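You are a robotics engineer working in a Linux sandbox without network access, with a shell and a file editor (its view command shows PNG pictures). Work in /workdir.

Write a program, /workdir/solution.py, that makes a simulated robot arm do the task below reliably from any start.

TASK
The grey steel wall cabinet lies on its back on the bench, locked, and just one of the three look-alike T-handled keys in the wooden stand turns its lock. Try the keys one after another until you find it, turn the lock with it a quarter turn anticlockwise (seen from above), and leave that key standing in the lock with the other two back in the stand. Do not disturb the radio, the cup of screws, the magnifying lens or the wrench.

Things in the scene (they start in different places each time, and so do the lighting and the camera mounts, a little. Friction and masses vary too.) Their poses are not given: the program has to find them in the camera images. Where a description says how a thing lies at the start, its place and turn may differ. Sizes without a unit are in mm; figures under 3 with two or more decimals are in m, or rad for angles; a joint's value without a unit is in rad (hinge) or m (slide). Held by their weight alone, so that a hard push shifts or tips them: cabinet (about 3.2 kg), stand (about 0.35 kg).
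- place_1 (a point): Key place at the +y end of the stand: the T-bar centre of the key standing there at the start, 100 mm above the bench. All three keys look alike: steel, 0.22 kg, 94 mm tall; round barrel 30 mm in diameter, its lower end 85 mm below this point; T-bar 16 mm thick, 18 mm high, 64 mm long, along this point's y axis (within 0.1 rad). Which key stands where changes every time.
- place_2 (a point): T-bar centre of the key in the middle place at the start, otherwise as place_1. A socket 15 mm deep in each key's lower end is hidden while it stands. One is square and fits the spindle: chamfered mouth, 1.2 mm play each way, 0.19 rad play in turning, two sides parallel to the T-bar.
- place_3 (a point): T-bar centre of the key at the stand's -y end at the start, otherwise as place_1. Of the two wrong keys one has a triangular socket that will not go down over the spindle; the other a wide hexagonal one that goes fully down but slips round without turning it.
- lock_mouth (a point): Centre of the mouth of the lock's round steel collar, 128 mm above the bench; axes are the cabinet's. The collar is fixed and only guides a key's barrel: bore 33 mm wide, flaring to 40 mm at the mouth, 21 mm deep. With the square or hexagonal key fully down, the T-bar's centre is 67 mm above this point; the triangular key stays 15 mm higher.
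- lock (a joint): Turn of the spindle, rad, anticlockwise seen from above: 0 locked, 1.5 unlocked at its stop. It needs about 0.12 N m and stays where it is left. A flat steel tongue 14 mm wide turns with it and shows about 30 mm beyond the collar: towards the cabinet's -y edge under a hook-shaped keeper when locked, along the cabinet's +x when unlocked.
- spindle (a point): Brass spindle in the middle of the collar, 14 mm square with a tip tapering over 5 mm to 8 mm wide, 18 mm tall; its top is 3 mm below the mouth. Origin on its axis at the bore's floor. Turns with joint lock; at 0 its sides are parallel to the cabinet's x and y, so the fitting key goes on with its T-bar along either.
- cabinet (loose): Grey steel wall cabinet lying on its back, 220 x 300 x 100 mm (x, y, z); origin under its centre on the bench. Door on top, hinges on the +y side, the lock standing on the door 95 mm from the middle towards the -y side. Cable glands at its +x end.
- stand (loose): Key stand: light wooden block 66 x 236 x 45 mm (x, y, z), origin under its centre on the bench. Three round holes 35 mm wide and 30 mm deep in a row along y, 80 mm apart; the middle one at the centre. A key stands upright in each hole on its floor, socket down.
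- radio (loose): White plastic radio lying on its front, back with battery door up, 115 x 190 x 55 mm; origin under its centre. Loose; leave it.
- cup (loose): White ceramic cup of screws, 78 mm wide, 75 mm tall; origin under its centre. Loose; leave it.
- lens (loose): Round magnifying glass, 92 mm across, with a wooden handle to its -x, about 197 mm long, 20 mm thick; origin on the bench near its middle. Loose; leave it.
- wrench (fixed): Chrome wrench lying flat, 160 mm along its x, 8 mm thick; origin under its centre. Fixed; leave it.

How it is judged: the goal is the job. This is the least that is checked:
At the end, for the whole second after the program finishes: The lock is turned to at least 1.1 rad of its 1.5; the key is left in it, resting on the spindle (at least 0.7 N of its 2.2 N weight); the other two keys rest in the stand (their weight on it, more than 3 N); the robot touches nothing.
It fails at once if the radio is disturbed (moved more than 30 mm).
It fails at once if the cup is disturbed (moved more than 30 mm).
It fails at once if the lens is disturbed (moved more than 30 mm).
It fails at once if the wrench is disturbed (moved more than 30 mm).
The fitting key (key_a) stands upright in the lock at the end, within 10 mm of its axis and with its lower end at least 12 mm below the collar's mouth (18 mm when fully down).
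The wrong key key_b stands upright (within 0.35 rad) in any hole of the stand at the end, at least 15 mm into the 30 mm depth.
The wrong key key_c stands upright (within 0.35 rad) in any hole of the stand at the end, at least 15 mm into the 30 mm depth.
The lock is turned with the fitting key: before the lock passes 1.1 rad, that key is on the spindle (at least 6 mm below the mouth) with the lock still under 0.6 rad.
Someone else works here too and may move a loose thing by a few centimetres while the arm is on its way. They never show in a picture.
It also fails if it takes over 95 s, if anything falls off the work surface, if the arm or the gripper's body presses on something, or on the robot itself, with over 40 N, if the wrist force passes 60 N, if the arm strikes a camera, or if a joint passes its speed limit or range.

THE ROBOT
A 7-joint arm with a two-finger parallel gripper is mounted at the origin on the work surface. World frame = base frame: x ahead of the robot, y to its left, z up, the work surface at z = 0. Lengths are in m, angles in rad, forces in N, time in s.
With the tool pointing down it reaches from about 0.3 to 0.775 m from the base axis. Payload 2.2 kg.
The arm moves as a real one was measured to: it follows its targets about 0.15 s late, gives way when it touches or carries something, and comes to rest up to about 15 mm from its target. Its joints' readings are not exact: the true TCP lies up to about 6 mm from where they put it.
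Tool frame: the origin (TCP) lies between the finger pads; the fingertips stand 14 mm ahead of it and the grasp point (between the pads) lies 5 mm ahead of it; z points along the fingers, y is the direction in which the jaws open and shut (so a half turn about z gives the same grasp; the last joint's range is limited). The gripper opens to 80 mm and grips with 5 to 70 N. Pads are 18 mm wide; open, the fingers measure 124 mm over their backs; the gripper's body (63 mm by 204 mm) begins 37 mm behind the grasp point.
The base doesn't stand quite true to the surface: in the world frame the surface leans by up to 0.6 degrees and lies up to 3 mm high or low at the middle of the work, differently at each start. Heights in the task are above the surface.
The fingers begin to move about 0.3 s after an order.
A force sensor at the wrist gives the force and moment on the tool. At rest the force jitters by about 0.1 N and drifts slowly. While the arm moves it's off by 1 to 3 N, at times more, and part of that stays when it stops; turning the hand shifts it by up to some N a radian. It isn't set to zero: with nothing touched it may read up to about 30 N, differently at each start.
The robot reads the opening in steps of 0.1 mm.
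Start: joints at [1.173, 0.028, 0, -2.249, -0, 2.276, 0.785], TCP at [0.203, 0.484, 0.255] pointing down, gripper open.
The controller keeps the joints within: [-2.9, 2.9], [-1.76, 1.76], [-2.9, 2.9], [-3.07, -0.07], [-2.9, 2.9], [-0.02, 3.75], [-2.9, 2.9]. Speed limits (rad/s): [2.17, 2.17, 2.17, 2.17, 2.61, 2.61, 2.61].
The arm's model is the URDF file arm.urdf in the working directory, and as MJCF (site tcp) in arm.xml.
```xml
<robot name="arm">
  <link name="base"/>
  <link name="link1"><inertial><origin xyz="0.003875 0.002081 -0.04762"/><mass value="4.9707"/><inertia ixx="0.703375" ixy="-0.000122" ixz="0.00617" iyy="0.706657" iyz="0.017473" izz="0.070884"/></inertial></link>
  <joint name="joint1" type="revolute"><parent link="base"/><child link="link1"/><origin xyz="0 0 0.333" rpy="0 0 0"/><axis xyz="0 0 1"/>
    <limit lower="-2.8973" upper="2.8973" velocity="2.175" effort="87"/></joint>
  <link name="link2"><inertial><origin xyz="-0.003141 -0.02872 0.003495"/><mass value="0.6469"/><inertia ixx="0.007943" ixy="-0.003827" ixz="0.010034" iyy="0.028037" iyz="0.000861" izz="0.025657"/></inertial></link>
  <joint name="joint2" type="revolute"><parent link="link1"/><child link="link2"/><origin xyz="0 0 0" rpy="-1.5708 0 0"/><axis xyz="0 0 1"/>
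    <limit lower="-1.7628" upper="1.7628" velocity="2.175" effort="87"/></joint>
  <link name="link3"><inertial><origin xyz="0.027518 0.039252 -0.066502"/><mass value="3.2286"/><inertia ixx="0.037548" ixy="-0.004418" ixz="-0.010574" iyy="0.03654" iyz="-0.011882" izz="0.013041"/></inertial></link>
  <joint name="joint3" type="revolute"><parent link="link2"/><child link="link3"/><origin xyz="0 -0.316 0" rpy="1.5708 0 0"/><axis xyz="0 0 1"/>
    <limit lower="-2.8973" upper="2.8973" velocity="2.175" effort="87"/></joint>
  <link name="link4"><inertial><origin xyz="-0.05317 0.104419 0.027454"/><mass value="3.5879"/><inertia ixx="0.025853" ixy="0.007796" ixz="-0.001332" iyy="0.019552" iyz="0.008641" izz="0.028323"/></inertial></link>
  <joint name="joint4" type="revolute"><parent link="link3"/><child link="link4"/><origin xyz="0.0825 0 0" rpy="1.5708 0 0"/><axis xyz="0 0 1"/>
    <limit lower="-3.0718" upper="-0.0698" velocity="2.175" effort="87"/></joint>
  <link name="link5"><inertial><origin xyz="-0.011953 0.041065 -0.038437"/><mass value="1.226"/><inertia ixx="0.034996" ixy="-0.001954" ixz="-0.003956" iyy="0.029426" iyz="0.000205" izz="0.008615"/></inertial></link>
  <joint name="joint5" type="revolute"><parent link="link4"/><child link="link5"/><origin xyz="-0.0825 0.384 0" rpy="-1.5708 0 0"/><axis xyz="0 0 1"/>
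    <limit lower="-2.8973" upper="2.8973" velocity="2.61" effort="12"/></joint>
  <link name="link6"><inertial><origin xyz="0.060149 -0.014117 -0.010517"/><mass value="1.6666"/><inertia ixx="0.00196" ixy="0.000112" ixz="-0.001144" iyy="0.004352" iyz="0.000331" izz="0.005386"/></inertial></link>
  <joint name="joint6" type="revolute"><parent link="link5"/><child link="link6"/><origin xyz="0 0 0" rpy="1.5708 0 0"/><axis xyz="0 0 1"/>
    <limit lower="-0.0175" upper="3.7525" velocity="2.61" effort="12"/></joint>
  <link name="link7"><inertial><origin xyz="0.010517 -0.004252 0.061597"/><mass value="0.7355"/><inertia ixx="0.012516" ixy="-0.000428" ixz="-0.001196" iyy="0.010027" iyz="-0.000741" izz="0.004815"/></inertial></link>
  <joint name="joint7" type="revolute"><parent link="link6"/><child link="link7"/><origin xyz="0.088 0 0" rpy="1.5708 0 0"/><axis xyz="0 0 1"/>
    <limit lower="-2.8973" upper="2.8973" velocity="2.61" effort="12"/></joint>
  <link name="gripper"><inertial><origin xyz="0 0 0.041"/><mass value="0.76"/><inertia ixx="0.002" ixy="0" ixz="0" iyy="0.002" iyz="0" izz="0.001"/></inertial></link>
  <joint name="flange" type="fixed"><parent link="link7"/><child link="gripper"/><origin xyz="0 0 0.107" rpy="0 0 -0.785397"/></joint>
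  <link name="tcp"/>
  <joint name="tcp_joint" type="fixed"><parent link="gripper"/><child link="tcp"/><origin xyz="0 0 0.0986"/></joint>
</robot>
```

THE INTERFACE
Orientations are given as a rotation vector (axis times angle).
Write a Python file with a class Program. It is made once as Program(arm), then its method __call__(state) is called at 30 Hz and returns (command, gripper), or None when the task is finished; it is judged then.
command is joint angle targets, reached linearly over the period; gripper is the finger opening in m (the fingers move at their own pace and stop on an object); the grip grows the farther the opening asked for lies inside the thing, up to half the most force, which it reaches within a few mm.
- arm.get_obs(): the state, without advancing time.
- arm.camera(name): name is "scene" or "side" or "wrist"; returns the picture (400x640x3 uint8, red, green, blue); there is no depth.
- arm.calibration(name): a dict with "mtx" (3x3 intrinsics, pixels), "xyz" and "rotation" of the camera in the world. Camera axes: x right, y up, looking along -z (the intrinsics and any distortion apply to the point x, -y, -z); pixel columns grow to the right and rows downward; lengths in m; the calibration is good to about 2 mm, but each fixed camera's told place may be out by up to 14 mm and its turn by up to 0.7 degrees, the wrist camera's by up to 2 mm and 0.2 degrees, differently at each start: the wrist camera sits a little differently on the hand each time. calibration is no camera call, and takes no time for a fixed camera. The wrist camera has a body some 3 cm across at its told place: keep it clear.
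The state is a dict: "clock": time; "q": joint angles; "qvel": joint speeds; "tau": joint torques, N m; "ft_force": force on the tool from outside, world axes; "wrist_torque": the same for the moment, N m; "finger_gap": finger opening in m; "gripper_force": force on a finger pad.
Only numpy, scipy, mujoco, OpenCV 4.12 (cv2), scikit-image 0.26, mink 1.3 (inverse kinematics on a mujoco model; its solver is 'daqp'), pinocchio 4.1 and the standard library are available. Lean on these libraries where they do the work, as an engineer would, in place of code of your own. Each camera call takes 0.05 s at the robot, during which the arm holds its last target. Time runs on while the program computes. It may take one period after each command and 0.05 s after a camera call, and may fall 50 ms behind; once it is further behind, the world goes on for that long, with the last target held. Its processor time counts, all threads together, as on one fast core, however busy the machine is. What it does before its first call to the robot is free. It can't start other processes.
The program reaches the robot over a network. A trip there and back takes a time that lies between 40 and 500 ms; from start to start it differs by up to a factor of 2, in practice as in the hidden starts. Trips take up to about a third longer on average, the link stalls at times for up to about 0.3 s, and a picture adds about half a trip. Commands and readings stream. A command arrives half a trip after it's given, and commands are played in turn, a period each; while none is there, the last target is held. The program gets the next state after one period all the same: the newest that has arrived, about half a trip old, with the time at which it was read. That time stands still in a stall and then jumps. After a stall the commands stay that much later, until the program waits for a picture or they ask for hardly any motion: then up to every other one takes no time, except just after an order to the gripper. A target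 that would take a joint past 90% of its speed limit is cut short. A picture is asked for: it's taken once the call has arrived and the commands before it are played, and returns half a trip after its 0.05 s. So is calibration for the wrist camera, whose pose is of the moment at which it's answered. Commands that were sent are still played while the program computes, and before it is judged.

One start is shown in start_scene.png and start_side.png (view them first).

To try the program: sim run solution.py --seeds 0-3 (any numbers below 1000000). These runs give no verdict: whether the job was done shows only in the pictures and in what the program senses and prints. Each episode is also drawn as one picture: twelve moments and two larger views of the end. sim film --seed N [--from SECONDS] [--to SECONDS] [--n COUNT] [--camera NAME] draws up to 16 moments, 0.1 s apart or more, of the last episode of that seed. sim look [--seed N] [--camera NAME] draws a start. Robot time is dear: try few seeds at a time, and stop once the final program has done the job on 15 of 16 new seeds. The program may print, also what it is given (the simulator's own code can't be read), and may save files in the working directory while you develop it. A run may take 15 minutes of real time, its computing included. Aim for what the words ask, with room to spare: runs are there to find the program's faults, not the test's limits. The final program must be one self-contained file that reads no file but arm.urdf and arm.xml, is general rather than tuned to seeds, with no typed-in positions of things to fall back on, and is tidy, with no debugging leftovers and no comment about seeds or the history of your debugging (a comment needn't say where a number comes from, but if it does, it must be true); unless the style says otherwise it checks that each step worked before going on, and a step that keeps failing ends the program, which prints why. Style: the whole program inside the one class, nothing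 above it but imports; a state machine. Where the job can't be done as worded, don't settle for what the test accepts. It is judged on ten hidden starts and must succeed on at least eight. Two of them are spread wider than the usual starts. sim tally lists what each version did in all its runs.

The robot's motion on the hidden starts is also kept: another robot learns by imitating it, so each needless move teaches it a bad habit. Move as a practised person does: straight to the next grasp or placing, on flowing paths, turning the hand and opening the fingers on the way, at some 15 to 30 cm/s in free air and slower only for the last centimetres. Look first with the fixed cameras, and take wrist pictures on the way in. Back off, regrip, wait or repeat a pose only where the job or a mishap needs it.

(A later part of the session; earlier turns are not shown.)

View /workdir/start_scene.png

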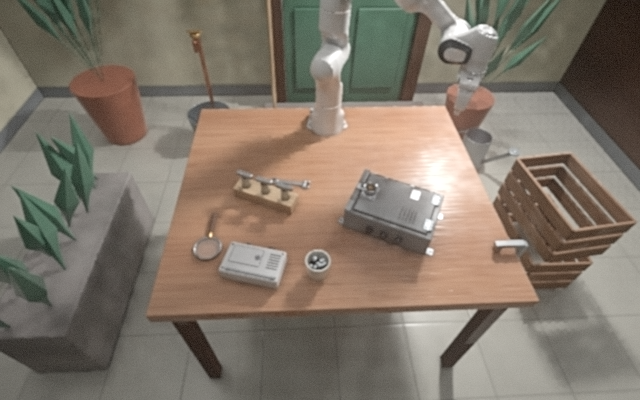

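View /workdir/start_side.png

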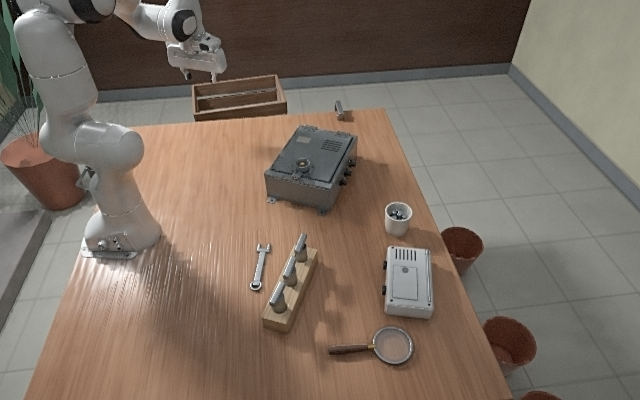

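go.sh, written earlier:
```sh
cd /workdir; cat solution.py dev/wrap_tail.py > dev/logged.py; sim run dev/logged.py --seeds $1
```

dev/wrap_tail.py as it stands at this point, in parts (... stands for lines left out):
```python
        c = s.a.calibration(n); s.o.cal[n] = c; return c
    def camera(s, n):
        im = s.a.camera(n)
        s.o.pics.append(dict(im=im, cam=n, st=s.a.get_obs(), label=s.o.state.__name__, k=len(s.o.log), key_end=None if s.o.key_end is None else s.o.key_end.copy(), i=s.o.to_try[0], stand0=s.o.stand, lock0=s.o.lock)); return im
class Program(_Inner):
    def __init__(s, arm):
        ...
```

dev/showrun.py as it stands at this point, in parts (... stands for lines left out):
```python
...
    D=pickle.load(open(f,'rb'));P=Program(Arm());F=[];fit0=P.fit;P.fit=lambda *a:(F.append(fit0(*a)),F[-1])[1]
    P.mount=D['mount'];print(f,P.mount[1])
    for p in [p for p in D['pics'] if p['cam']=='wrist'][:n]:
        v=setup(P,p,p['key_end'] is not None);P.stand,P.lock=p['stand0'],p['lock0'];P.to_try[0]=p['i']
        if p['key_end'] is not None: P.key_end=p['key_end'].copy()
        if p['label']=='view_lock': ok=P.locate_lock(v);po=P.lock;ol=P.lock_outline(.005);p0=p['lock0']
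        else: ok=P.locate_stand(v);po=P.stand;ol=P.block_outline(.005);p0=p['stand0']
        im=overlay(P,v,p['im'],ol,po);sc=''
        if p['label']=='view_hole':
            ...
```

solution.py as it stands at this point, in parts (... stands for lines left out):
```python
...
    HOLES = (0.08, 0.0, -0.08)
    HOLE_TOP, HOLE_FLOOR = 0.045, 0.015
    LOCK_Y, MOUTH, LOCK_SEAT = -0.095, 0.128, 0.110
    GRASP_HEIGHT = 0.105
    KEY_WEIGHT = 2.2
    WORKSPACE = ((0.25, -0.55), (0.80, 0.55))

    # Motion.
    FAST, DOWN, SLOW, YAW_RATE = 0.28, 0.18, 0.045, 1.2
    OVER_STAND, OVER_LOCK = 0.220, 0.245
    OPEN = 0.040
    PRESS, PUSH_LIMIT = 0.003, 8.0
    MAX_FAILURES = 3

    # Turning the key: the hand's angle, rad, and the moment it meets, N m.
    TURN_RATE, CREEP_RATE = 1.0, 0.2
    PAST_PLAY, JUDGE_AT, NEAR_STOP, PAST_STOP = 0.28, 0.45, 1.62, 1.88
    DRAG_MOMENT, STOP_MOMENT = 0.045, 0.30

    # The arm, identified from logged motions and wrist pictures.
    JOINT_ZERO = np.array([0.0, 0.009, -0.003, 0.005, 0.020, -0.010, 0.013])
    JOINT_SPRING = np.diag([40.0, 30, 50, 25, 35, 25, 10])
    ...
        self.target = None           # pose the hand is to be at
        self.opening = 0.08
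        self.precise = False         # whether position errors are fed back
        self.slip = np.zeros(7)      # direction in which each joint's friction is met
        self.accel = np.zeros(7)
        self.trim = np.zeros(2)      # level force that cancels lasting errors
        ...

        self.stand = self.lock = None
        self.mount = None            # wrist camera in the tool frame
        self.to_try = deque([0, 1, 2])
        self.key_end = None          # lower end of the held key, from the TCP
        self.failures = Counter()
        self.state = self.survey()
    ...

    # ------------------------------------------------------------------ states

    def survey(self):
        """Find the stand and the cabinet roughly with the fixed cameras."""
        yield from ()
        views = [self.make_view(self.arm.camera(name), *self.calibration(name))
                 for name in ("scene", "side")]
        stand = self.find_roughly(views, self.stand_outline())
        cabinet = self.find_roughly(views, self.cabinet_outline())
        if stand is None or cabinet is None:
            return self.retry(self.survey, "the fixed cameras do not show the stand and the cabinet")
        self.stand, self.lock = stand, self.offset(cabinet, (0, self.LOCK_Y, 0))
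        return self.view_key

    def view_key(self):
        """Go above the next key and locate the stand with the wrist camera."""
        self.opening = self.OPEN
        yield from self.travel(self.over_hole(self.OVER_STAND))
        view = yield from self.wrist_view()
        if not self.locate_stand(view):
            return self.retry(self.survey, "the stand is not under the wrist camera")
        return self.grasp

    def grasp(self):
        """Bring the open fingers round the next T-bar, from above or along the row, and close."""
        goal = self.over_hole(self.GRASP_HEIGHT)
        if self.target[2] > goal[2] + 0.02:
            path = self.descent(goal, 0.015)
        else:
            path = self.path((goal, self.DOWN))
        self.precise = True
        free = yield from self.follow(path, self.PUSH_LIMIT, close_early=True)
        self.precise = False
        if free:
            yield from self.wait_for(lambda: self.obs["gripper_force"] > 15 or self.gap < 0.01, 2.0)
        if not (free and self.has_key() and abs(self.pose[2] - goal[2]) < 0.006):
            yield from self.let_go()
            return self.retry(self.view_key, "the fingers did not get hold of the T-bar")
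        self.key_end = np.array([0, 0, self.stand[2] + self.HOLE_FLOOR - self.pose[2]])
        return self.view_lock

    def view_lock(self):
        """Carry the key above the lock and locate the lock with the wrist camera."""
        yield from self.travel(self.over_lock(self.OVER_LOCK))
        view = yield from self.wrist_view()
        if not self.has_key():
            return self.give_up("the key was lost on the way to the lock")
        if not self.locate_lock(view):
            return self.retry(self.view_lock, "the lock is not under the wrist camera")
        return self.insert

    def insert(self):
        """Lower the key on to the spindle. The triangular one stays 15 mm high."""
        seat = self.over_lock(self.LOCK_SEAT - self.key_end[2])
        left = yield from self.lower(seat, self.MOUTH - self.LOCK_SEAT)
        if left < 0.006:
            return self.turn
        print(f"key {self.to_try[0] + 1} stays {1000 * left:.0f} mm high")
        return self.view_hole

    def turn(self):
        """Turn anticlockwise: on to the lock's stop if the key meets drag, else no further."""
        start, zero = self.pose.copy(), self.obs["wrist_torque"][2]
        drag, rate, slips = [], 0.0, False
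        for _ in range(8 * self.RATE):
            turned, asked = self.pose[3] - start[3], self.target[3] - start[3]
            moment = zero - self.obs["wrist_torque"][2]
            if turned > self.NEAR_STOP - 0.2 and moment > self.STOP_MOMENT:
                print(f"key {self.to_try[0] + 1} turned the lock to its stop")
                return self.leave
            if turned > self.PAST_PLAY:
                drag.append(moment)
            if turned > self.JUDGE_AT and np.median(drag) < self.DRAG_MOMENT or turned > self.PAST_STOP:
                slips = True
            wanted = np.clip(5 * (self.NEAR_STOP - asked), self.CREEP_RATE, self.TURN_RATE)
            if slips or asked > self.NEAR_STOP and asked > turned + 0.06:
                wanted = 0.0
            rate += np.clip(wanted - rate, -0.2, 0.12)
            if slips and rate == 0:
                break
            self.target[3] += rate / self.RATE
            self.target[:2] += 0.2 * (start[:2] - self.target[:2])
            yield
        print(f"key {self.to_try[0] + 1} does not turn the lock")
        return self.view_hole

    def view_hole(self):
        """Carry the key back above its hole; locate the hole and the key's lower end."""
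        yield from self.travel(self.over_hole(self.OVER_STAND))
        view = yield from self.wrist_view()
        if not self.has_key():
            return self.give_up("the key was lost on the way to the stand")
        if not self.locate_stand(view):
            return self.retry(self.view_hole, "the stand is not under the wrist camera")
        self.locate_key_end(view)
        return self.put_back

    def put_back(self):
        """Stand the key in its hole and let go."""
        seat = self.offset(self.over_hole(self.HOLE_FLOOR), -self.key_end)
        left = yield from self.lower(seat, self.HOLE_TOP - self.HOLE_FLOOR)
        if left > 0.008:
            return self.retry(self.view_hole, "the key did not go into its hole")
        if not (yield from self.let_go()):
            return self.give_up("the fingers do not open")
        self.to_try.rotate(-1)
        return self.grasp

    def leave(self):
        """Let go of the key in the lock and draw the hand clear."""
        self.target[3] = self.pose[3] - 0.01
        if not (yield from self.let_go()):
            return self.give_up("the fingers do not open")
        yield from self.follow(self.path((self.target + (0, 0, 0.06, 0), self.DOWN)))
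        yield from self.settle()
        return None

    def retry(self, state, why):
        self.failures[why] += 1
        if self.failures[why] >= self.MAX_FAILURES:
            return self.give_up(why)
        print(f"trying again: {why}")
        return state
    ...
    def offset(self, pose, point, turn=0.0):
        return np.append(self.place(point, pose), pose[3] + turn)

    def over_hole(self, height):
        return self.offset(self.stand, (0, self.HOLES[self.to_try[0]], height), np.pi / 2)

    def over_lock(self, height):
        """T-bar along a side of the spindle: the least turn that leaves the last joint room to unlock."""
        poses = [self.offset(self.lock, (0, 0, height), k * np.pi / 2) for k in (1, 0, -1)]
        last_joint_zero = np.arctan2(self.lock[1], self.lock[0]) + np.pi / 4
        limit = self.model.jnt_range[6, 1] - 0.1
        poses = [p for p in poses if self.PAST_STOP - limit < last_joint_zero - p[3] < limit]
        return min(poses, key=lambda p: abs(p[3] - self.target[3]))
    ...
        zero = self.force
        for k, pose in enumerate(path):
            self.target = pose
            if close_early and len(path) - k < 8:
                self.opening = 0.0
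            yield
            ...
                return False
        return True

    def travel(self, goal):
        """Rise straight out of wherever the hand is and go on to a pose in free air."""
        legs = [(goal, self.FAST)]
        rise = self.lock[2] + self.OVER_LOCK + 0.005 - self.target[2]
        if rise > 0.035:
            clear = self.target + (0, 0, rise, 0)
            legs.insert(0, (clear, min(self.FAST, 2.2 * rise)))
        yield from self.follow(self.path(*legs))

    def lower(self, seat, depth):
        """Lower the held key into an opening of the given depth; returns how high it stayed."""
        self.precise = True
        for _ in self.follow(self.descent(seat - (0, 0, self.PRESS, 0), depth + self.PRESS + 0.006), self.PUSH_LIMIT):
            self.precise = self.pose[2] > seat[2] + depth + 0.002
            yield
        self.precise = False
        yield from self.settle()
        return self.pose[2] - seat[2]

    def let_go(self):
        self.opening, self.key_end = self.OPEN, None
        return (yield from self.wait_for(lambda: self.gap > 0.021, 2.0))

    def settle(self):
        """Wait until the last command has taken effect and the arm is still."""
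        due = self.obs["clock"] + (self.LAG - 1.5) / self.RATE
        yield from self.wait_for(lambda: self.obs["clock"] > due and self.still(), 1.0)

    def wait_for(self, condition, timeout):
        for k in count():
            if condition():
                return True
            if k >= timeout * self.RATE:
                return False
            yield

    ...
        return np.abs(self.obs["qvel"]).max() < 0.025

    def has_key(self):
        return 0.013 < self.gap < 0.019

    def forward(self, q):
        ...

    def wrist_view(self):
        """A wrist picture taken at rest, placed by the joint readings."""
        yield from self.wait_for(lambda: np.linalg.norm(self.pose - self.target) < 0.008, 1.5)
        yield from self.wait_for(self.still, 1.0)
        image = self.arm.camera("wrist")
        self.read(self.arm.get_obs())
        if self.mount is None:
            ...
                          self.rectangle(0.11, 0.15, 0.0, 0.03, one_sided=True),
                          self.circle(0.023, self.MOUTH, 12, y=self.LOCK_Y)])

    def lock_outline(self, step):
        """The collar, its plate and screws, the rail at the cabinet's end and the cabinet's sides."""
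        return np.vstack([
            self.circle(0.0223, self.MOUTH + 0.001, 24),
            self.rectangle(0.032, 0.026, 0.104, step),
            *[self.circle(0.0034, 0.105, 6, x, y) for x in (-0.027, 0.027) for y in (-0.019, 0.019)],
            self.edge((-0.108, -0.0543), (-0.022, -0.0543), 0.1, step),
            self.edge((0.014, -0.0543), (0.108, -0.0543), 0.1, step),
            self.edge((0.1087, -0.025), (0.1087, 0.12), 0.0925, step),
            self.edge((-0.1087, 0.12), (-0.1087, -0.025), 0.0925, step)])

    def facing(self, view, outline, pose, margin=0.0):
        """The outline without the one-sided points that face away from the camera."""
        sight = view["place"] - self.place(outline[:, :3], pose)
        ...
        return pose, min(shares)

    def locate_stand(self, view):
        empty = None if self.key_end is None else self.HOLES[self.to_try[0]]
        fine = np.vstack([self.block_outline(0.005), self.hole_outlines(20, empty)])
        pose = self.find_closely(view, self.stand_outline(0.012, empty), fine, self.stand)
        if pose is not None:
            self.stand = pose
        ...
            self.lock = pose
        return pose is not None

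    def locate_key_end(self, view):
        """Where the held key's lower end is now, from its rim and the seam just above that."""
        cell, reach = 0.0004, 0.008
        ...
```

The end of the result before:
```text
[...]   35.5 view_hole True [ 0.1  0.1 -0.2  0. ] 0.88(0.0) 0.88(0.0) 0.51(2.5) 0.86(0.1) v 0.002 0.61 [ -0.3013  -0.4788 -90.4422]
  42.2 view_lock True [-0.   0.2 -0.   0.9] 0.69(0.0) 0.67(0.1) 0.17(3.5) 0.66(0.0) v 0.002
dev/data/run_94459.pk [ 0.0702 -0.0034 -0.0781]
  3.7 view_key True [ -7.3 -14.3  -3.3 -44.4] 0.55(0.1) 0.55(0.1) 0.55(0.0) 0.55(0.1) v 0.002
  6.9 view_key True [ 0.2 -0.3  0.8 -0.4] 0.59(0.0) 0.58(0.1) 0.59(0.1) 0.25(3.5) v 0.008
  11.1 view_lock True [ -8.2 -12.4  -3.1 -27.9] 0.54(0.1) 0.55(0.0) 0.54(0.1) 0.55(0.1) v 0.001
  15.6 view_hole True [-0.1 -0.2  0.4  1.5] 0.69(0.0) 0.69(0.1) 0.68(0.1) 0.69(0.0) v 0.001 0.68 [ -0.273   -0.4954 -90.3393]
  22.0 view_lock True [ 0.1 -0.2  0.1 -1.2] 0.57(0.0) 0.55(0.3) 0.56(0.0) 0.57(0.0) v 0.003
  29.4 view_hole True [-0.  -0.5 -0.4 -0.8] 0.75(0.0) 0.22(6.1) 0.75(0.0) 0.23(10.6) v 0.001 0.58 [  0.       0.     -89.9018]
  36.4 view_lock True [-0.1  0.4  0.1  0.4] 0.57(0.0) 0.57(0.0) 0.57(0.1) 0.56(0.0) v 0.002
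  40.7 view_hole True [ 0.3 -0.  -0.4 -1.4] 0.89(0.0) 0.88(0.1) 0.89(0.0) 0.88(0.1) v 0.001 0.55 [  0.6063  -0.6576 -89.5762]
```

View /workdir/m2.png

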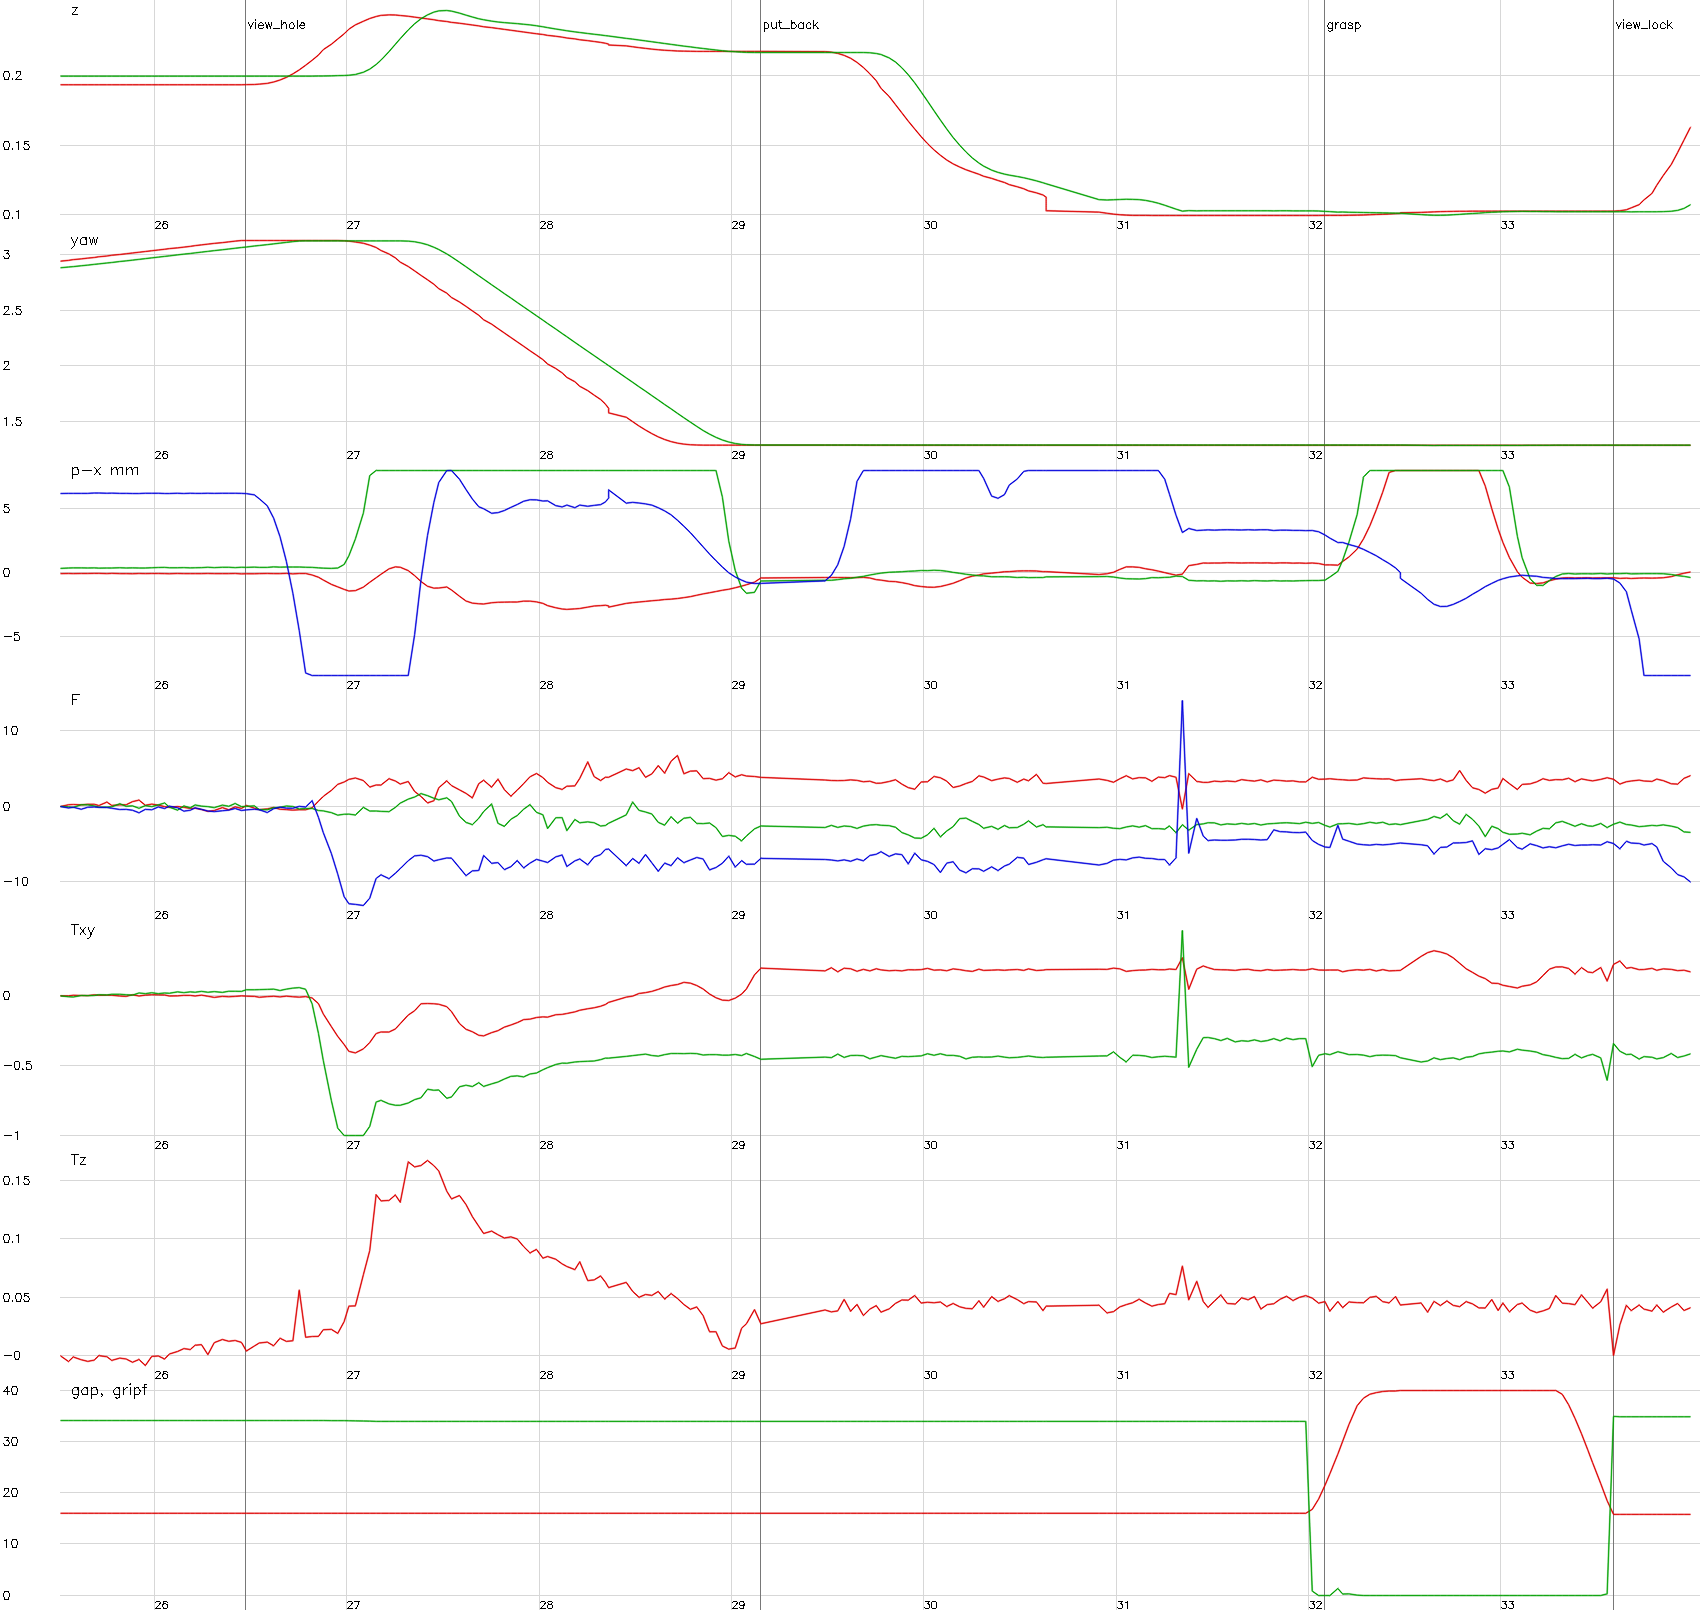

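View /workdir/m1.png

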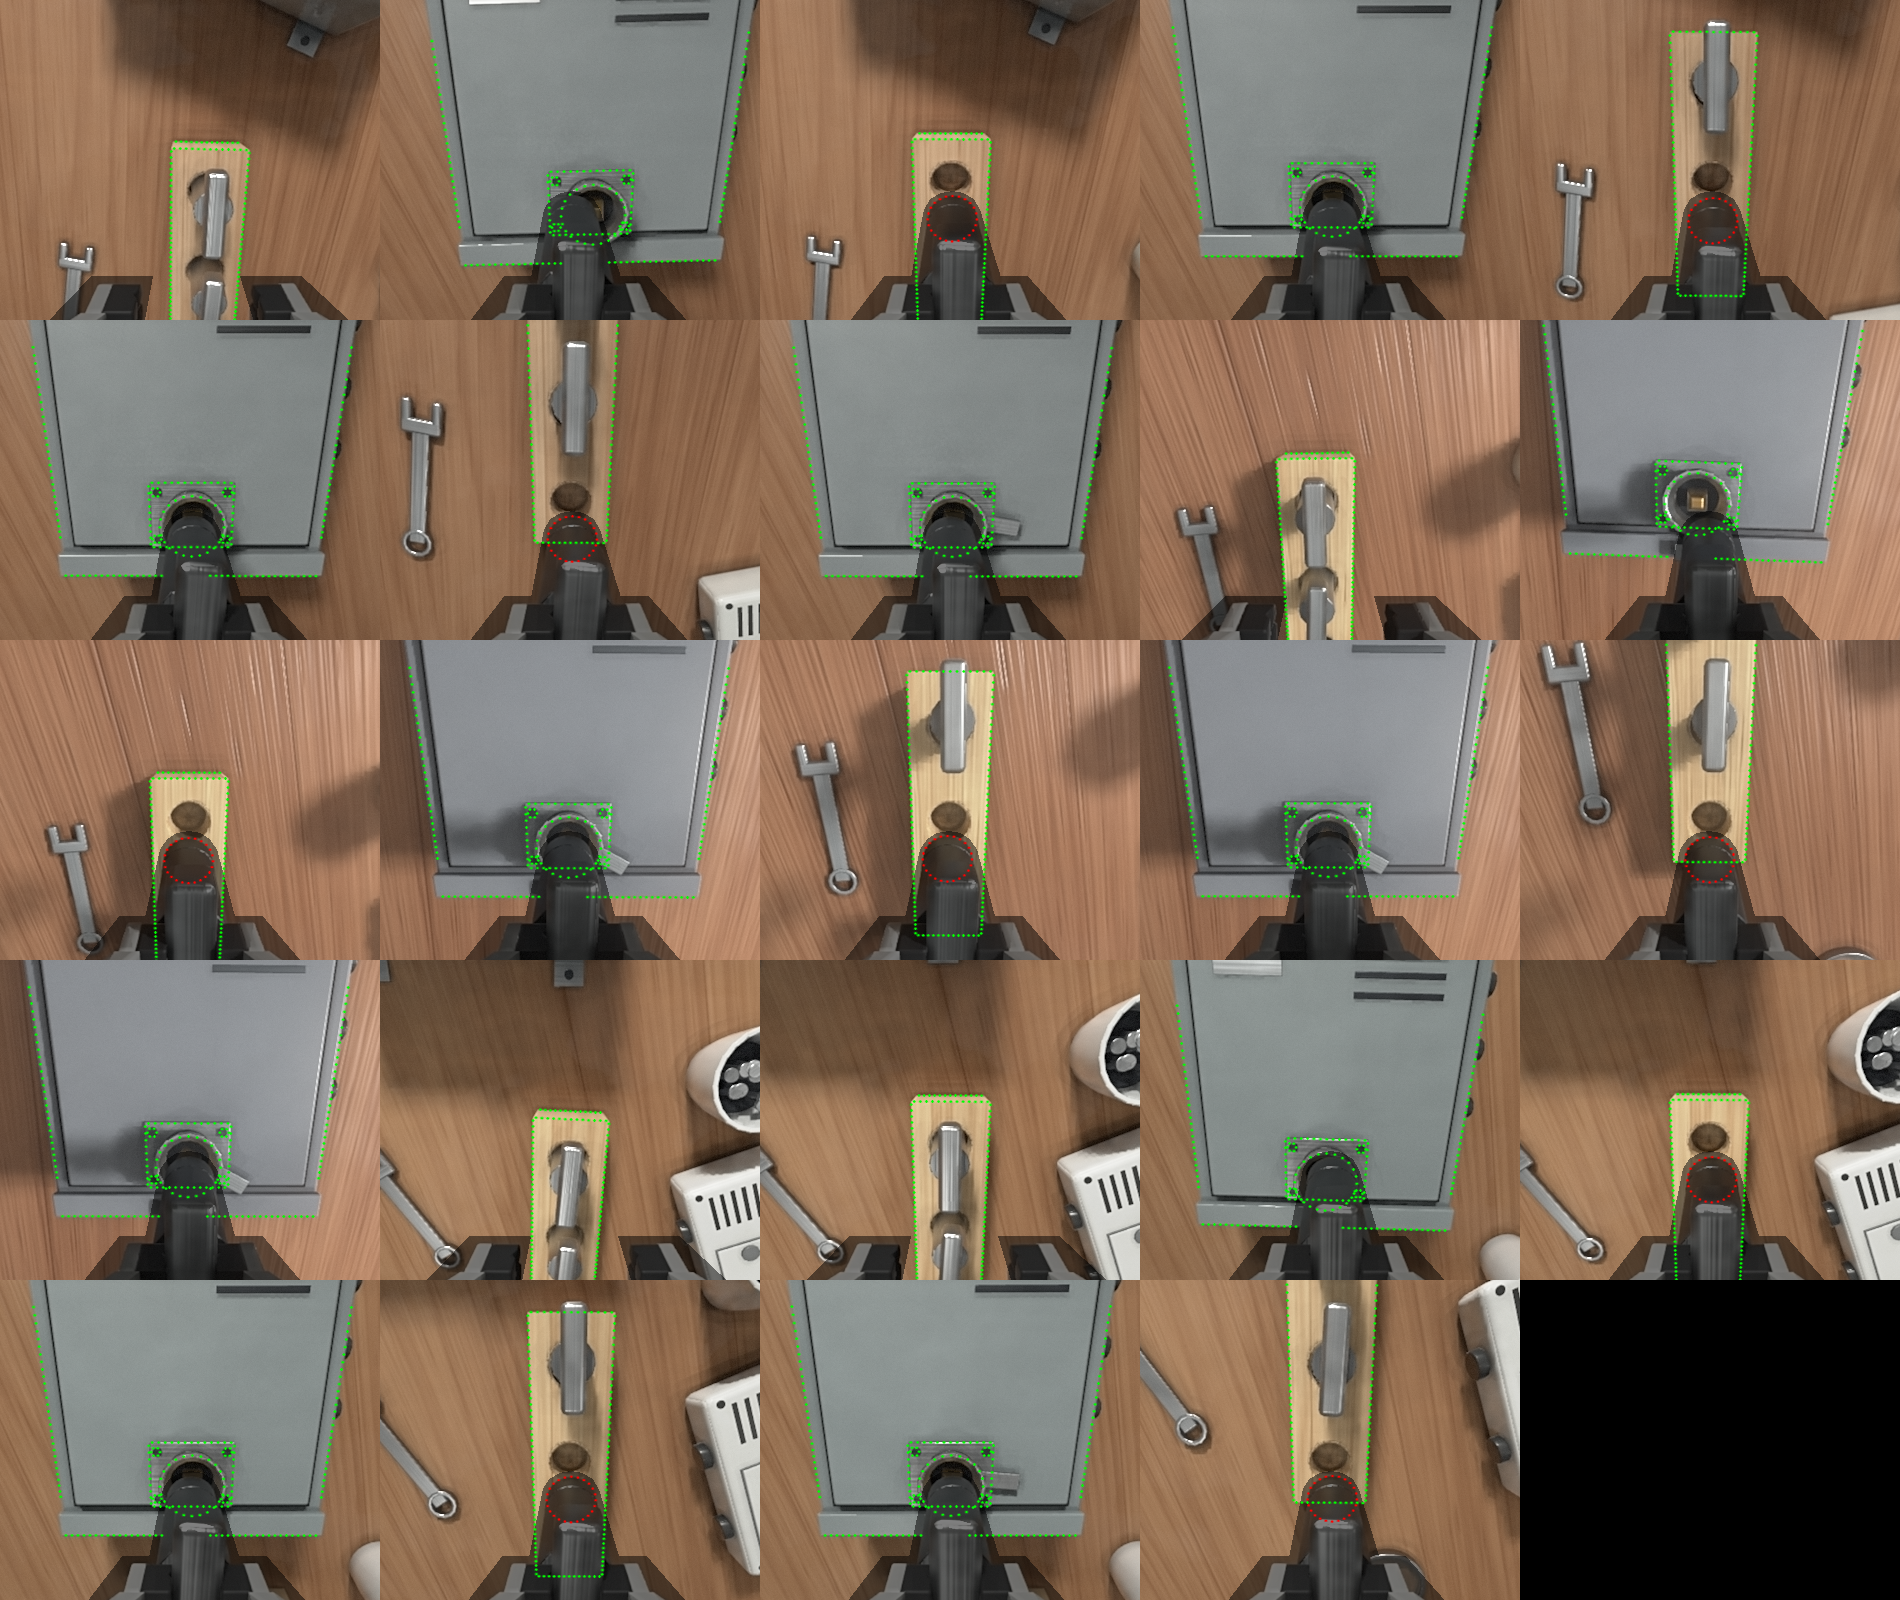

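```bash
cd /workdir; python - <<'E'
import re
s=open('solution.py').read()
def sub(a,b):
    global s
    assert s.count(a)==1,a
    s=s.replace(a,b)
def between(a,b,new):
    global s
    i,j=s.index(a),s.index(b);s=s[:i]+new+s[j:]
sub("GRASP_HEIGHT = 0.105","GRASP_HEIGHT = 0.108  # keeps the fingertips just above the barrel")
sub("FAST, DOWN, SLOW, YAW_RATE = 0.28, 0.18, 0.045, 1.2","FAST, DOWN, SLOW, YAW_RATE = 0.28, 0.18, 0.045, 1.2")
sub("OVER_STAND, OVER_LOCK = 0.220, 0.245","OVER_STAND, OVER_LOCK = 0.222, 0.248")
sub("PRESS, PUSH_LIMIT = 0.003, 8.0\n    MAX_FAILURES = 3","PRESS, PUSH_LIMIT = 0.002, 7.0\n    SEATED, ON_SPINDLE_TIP = 0.005, 0.012  # how high a key stays in the lock\n    MAX_FAILURES, MAX_TRIES = 3, 6")
between("    # Turning the key:","    # The arm, identified",'''    # Turning the key: the hand's angle, rad, and the last joint's torque, N m.
    TURN_RATE, CREEP_RATE = 1.0, 0.25
    IN_PLAY, PAST_PLAY = (0.14, 0.22), (0.32, 0.47)
    NEAR_STOP, PAST_STOP = 1.70, 1.98
    FREE_TORQUE, DRAG_RISE, STOP_RISE = 0.46, 0.06, 0.10

''')
sub("""        self.to_try = deque([0, 1, 2])
""","""        self.tries = 0               # keys tried and put back
""")
sub("""        self.slip = np.zeros(7)  ""","""        self.low = False             # whether the hand is down at the stand or the lock
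        self.slip = np.zeros(7)  """)
between("    def survey(self):","    def retry(",'''    def survey(self):
        """Find whichever of the stand and the lock is missing, roughly, with the fixed cameras."""
        yield from self.wait_for(self.still, 1.0)
        resume = self.view_key if self.key_end is None else self.view_lock if self.lock is None else self.view_hole
        views = [self.make_view(self.arm.camera(name), *self.calibration(name)) for name in ("scene", "side")]
        if self.stand is None:
            self.stand = self.find_roughly(views, self.stand_outline())
        if self.lock is None:
            cabinet = self.find_roughly(views, self.cabinet_outline())
            self.lock = None if cabinet is None else self.offset(cabinet, (0, self.LOCK_Y, 0))
        if self.stand is None or self.lock is None:
            return self.retry(self.survey, "the fixed cameras do not show the stand and the cabinet")
        return resume

    def view_key(self):
        """Go above the next key and locate the stand with the wrist camera."""
        self.opening = self.OPEN
        yield from self.travel(self.over_hole(self.OVER_STAND))
        self.stand = self.locate_stand((yield from self.wrist_view()))
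        if self.stand is None:
            return self.retry(self.survey, "the stand is not under the wrist camera")
        return self.grasp

    def grasp(self):
        """Bring the open fingers round the next T-bar, from above or along the row, and close."""
        goal = self.over_hole(self.GRASP_HEIGHT)
        path = self.path((goal, self.DOWN)) if self.low else self.descent(goal, 0.012)
        self.low = self.precise = True
        free = yield from self.follow(path, self.PUSH_LIMIT, close_early=True)
        self.precise = False
        if not (free and (yield from self.wait_for(self.has_key, 2.0)) and abs(self.pose[2] - goal[2]) < 0.005):
            yield from self.let_go()
            return self.retry(self.view_key, "the fingers did not get hold of the T-bar")
        self.key_end = np.array([0, 0, self.stand[2] + self.HOLE_FLOOR - self.pose[2]])
        return self.view_lock

    def view_lock(self):
        """Carry the key above the lock and locate the lock with the wrist camera."""
        yield from self.travel(self.over_lock(self.OVER_LOCK))
        view = yield from self.wrist_view()
        if not self.has_key():
            return self.give_up("the key was lost on the way to the lock")
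        self.lock = self.locate_lock(view)
        if self.lock is None:
            return self.retry(self.survey, "the lock is not under the wrist camera")
        return self.insert

    def insert(self):
        """Lower the key on to the spindle. The triangular one stays 15 mm high."""
        yield from self.lower(self.over_lock(self.LOCK_SEAT - self.key_end[2]), self.MOUTH - self.LOCK_SEAT)
        if self.height_in_lock() < self.ON_SPINDLE_TIP:
            return self.turn
        print(f"key {self.key + 1} stays {1000 * self.height_in_lock():.0f} mm high")
        return self.view_hole

    def turn(self):
        """Turn anticlockwise to the lock's stop, or only until it is plain that the key slips."""
        start, felt = self.pose.copy(), []
        may_break_off = self.tries < len(self.HOLES) and self.height_in_lock() < self.SEATED

        def torque(first, last):
            return np.median([t for angle, t in felt if first <= angle <= last] or [np.inf])

        rate, unlocked, over = 0.0, False, False
        deadline = self.obs["clock"] + 6.0
        while rate > 0 or not over:
            turned, asked = self.pose[3] - start[3], self.target[3] - start[3]
            felt.append((turned, -self.obs["tau"][6]))
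            if may_break_off and turned > self.PAST_PLAY[1]:
                over |= torque(*self.PAST_PLAY) < min(torque(*self.IN_PLAY), self.FREE_TORQUE) + self.DRAG_RISE
            if turned > self.NEAR_STOP:
                now = np.median([t for _, t in felt[-3:]])
                unlocked |= now > torque(self.PAST_PLAY[0], self.NEAR_STOP) + self.STOP_RISE
            over |= unlocked or turned > self.PAST_STOP - 0.03 or self.obs["clock"] > deadline
            wanted = np.clip(5 * (self.NEAR_STOP - asked) + self.CREEP_RATE, self.CREEP_RATE, self.TURN_RATE)
            rate = np.clip(0.0 if over or asked > self.PAST_STOP else wanted, rate - 0.2, rate + 0.2)
            self.target[3] += rate / self.RATE
            self.target[:2] += 0.2 * (start[:2] - self.target[:2])
            yield
        if unlocked and self.height_in_lock() < self.SEATED:
            print(f"key {self.key + 1} turned the lock to its stop")
            return self.leave
        print(f"key {self.key + 1} does not turn the lock")
        return self.view_hole

    def view_hole(self):
        """Carry the key back above its hole; locate the hole and the key's lower end."""
        yield from self.travel(self.over_hole(self.OVER_STAND))
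        view = yield from self.wrist_view()
        if not self.has_key():
            return self.give_up("the key was lost on the way to the stand")
        self.stand = self.locate_stand(view)
        if self.stand is None:
            return self.retry(self.survey, "the stand is not under the wrist camera")
        self.locate_key_end(view)
        return self.put_back

    def put_back(self):
        """Stand the key in its hole and let go."""
        seat = self.offset(self.over_hole(self.HOLE_FLOOR), -self.key_end)
        yield from self.lower(seat, self.HOLE_TOP - self.HOLE_FLOOR)
        if self.pose[2] > seat[2] + 0.008:
            return self.retry(self.view_hole, "the key did not go into its hole")
        if not (yield from self.let_go()):
            return self.give_up("the fingers do not open")
        self.tries += 1
        if self.tries == self.MAX_TRIES:
            yield from self.draw_clear()
            return self.give_up("no key turned the lock, each tried twice")
        return self.grasp

    def leave(self):
        """Leave the key standing in the lock."""
        if not (yield from self.let_go()):
            return self.give_up("the fingers do not open")
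        yield from self.draw_clear()
        return None

''')
sub('''    def over_hole(self, height):
''','''    @property
    def key(self):
        """Which of the stand's places is being tried."""
        return self.tries % len(self.HOLES)

    def height_in_lock(self):
        return self.pose[2] + self.key_end[2] - self.lock[2] - self.LOCK_SEAT

    def over_hole(self, height):
''')
s=s.replace("self.HOLES[self.to_try[0]]","self.HOLES[self.key]")
sub("self.model.jnt_range[6, 1] - 0.1","self.model.jnt_range[6, 1] - 0.07")
sub("len(path) - k < 8","len(path) - k < 13")
between("    def travel(self","    def wait_for(",'''    def travel(self, goal):
        """Go to a pose in free air, first rising straight out of the stand or the lock."""
        legs = [(goal, self.FAST)]
        if self.low:
            rise = max(self.OVER_STAND - self.target[2], 0.047)
            legs.insert(0, (self.target + (0, 0, rise, 0), min(self.FAST, 2.4 * rise)))
        self.low = False
        yield from self.follow(self.path(*legs))

    def lower(self, seat, depth):
        """Lower the held key into an opening of the given depth until it is down or stuck."""
        unloaded = self.force[2]
        self.low = self.precise = True
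        path = self.descent(seat - (0, 0, self.PRESS, 0), depth + self.PRESS + 0.005)
        for _ in self.follow(path, self.PUSH_LIMIT):
            self.precise = self.pose[2] > seat[2] + depth + 0.002
            yield
        self.precise = False
        due = self.obs["clock"] + self.LAG / self.RATE
        yield from self.wait_for(lambda: self.pose[2] < seat[2] + 0.003
                                 or self.obs["clock"] > due and self.still() and self.force[2] > unloaded + 4, 1.2)

    def let_go(self):
        self.opening, self.key_end = self.OPEN, None
        return (yield from self.wait_for(lambda: self.gap > 0.019, 2.0))

    def draw_clear(self):
        yield from self.follow(self.path((self.target + (0, 0, 0.06, 0), self.DOWN)))
        yield from self.arrive()

    def arrive(self):
        yield from self.wait_for(lambda: np.linalg.norm(self.pose - self.target) < 0.008 and self.still(), 1.5)

''')
sub('''        yield from self.wait_for(lambda: np.linalg.norm(self.pose - self.target) < 0.008, 1.5)
        yield from self.wait_for(self.still, 1.0)
''','''        yield from self.arrive()
''')
sub("return 0.013 < self.gap < 0.019",'return 0.013 < self.gap < 0.018 and self.obs["gripper_force"] > 10')
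between("    def lock_outline(","    def facing(",'''    def lock_outline(self, step):
        """The collar, its plate and screws, the rail at the cabinet's end and the cabinet's sides."""
        return np.vstack([
            self.circle(0.0223, 0.1265, 24),
            self.rectangle(0.032, 0.026, 0.1015, step),
            *[self.circle(0.0034, 0.1025, 6, x, y) for x in (-0.027, 0.027) for y in (-0.019, 0.019)],
            self.edge((-0.108, -0.0543), (-0.022, -0.0543), 0.0975, step),
            self.edge((0.014, -0.0543), (0.108, -0.0543), 0.0975, step),
            self.edge((0.1087, -0.025), (0.1087, 0.12), 0.09, step),
            self.edge((-0.1087, 0.12), (-0.1087, -0.025), 0.09, step)])

''')
between("        pose = self.find_closely(view, self.stand_outline(0.012","    def locate_key_end",'''        return self.find_closely(view, self.stand_outline(0.012, empty), fine, self.stand)

    def locate_lock(self, view):
        return self.find_closely(view, self.lock_outline(0.012), self.lock_outline(0.005), self.lock)

''')
open('solution.py','w').write(s)
E
sed -i 's/i=s.o.to_try\[0\]/i=s.o.key/' dev/wrap_tail.py
sed -i "s/P.to_try\[0\]=p\['i'\]/P.tries=p['i']/; s/ok=P.locate_lock(v);po=P.lock/po=P.locate_lock(v);ok=po is not None;po=po if ok else P.lock/; s/ok=P.locate_stand(v);po=P.stand/po=P.locate_stand(v);ok=po is not None;po=po if ok else P.stand/" dev/showrun.py dev/off1.py
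mkdir -p dev/old; mv dev/data/run_* dev/old/; bash dev/go.sh 2-4; python dev/turns.py dev/data/run_*
```

View /workdir/m2.png

```text
seed 2: ran (26.33 s, 0.42 s of it while the program computed)
  peaks (forces smoothed over 0.04 s; joint_speed as a share of its limit): {'wrist_N': 5.3, 'joint_speed': 0.42}
  printed:
    0.0 view_key | 3.5 grasp | 5.5 view_lock | 7.3 insert | 8.8 turn | key 1 does not turn the lock
    9.6 view_hole | 11.7 put_back | 14.2 grasp | 15.3 view_lock | 17.5 insert | 19.0 turn | key 2 turned the lock to its stop
    22.1 leave | tag 94459
seed 3: ran (16.52 s, 0.28 s of it while the program computed)
  peaks (forces smoothed over 0.04 s; joint_speed as a share of its limit): {'wrist_N': 7.6, 'joint_speed': 0.62}; upsets: ['cabinet was moved 25 mm at 1.9 s']
  printed:
    0.0 view_key | 3.7 grasp | 5.7 view_lock | 7.9 insert | 9.6 turn | key 1 turned the lock to its stop
    12.3 leave | tag 28506
seed 4: ran (25.3 s, 0.38 s of it while the program computed)
  peaks (forces smoothed over 0.04 s; joint_speed as a share of its limit): {'wrist_N': 8.65, 'joint_speed': 0.41}
  printed:
    0.0 view_key | 3.5 grasp | 5.6 view_lock | 7.6 insert | key 1 stays 14 mm high
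    9.3 view_hole | 11.2 put_back | 13.6 grasp | 14.8 view_lock | 17.1 insert | 18.5 turn | key 2 turned the lock to its stop
    21.2 leave | tag 58746
seed 2 drawn, picture: /workdir/pics/film_24_2.png
seed 3 drawn, picture: /workdir/pics/film_24_3.png
seed 4 drawn, picture: /workdir/pics/film_24_4.png
3 run
dev/data/run_28506.pk
  9.5 insert left 0.8 xy [ 1.2 -0.1] F [-0.3 -0.8  4.2] maxFxy 2.1 end [  0.    0.  -93.3] obj [570.4 134.5  -2.5 206.3]
dev/data/run_58746.pk
  9.2 insert left 14.2 xy [ 1.8 -0.2] F [-1.7 -1.1  9.9] maxFxy 3.0 end [  0.    0.  -93.7] obj [ 592.3   73.9   -0.5 -570.7]
  13.1 put_back left -1.0 xy [0.3 0.3] F [-0.3  2.   7.2] maxFxy 2.1 end [ -0.7  -0.4 -93.7] obj [ 427.3 -244.7    1.6 -521.7]
  18.5 insert left 0.6 xy [ 0.7 -0.1] F [-1.3 -1.1  3.5] maxFxy 3.9 end [  0.    0.  -92.8] obj [ 592.4   73.9   -0.4 -570.4]
dev/data/run_94459.pk
  8.7 insert left -0.6 xy [0.7 0.4] F [ 0.7 -1.1  1.3] maxFxy 2.4 end [  0.    0.  -93.3] obj [ 569.5   96.2   -0.7 -269.3]
  13.7 put_back left -0.9 xy [0.3 0.1] F [ 0.7 -0.8  0.3] maxFxy 2.6 end [ -1.3   0.1 -93.3] obj [ 575.4 -219.8   -2.  -282.6]
  18.9 insert left 1.0 xy [ 0.8 -0.1] F [-0.6 -1.4  2.7] maxFxy 2.4 end [  0.    0.  -93.3] obj [ 569.3   97.6   -0.7 -268.8]
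```

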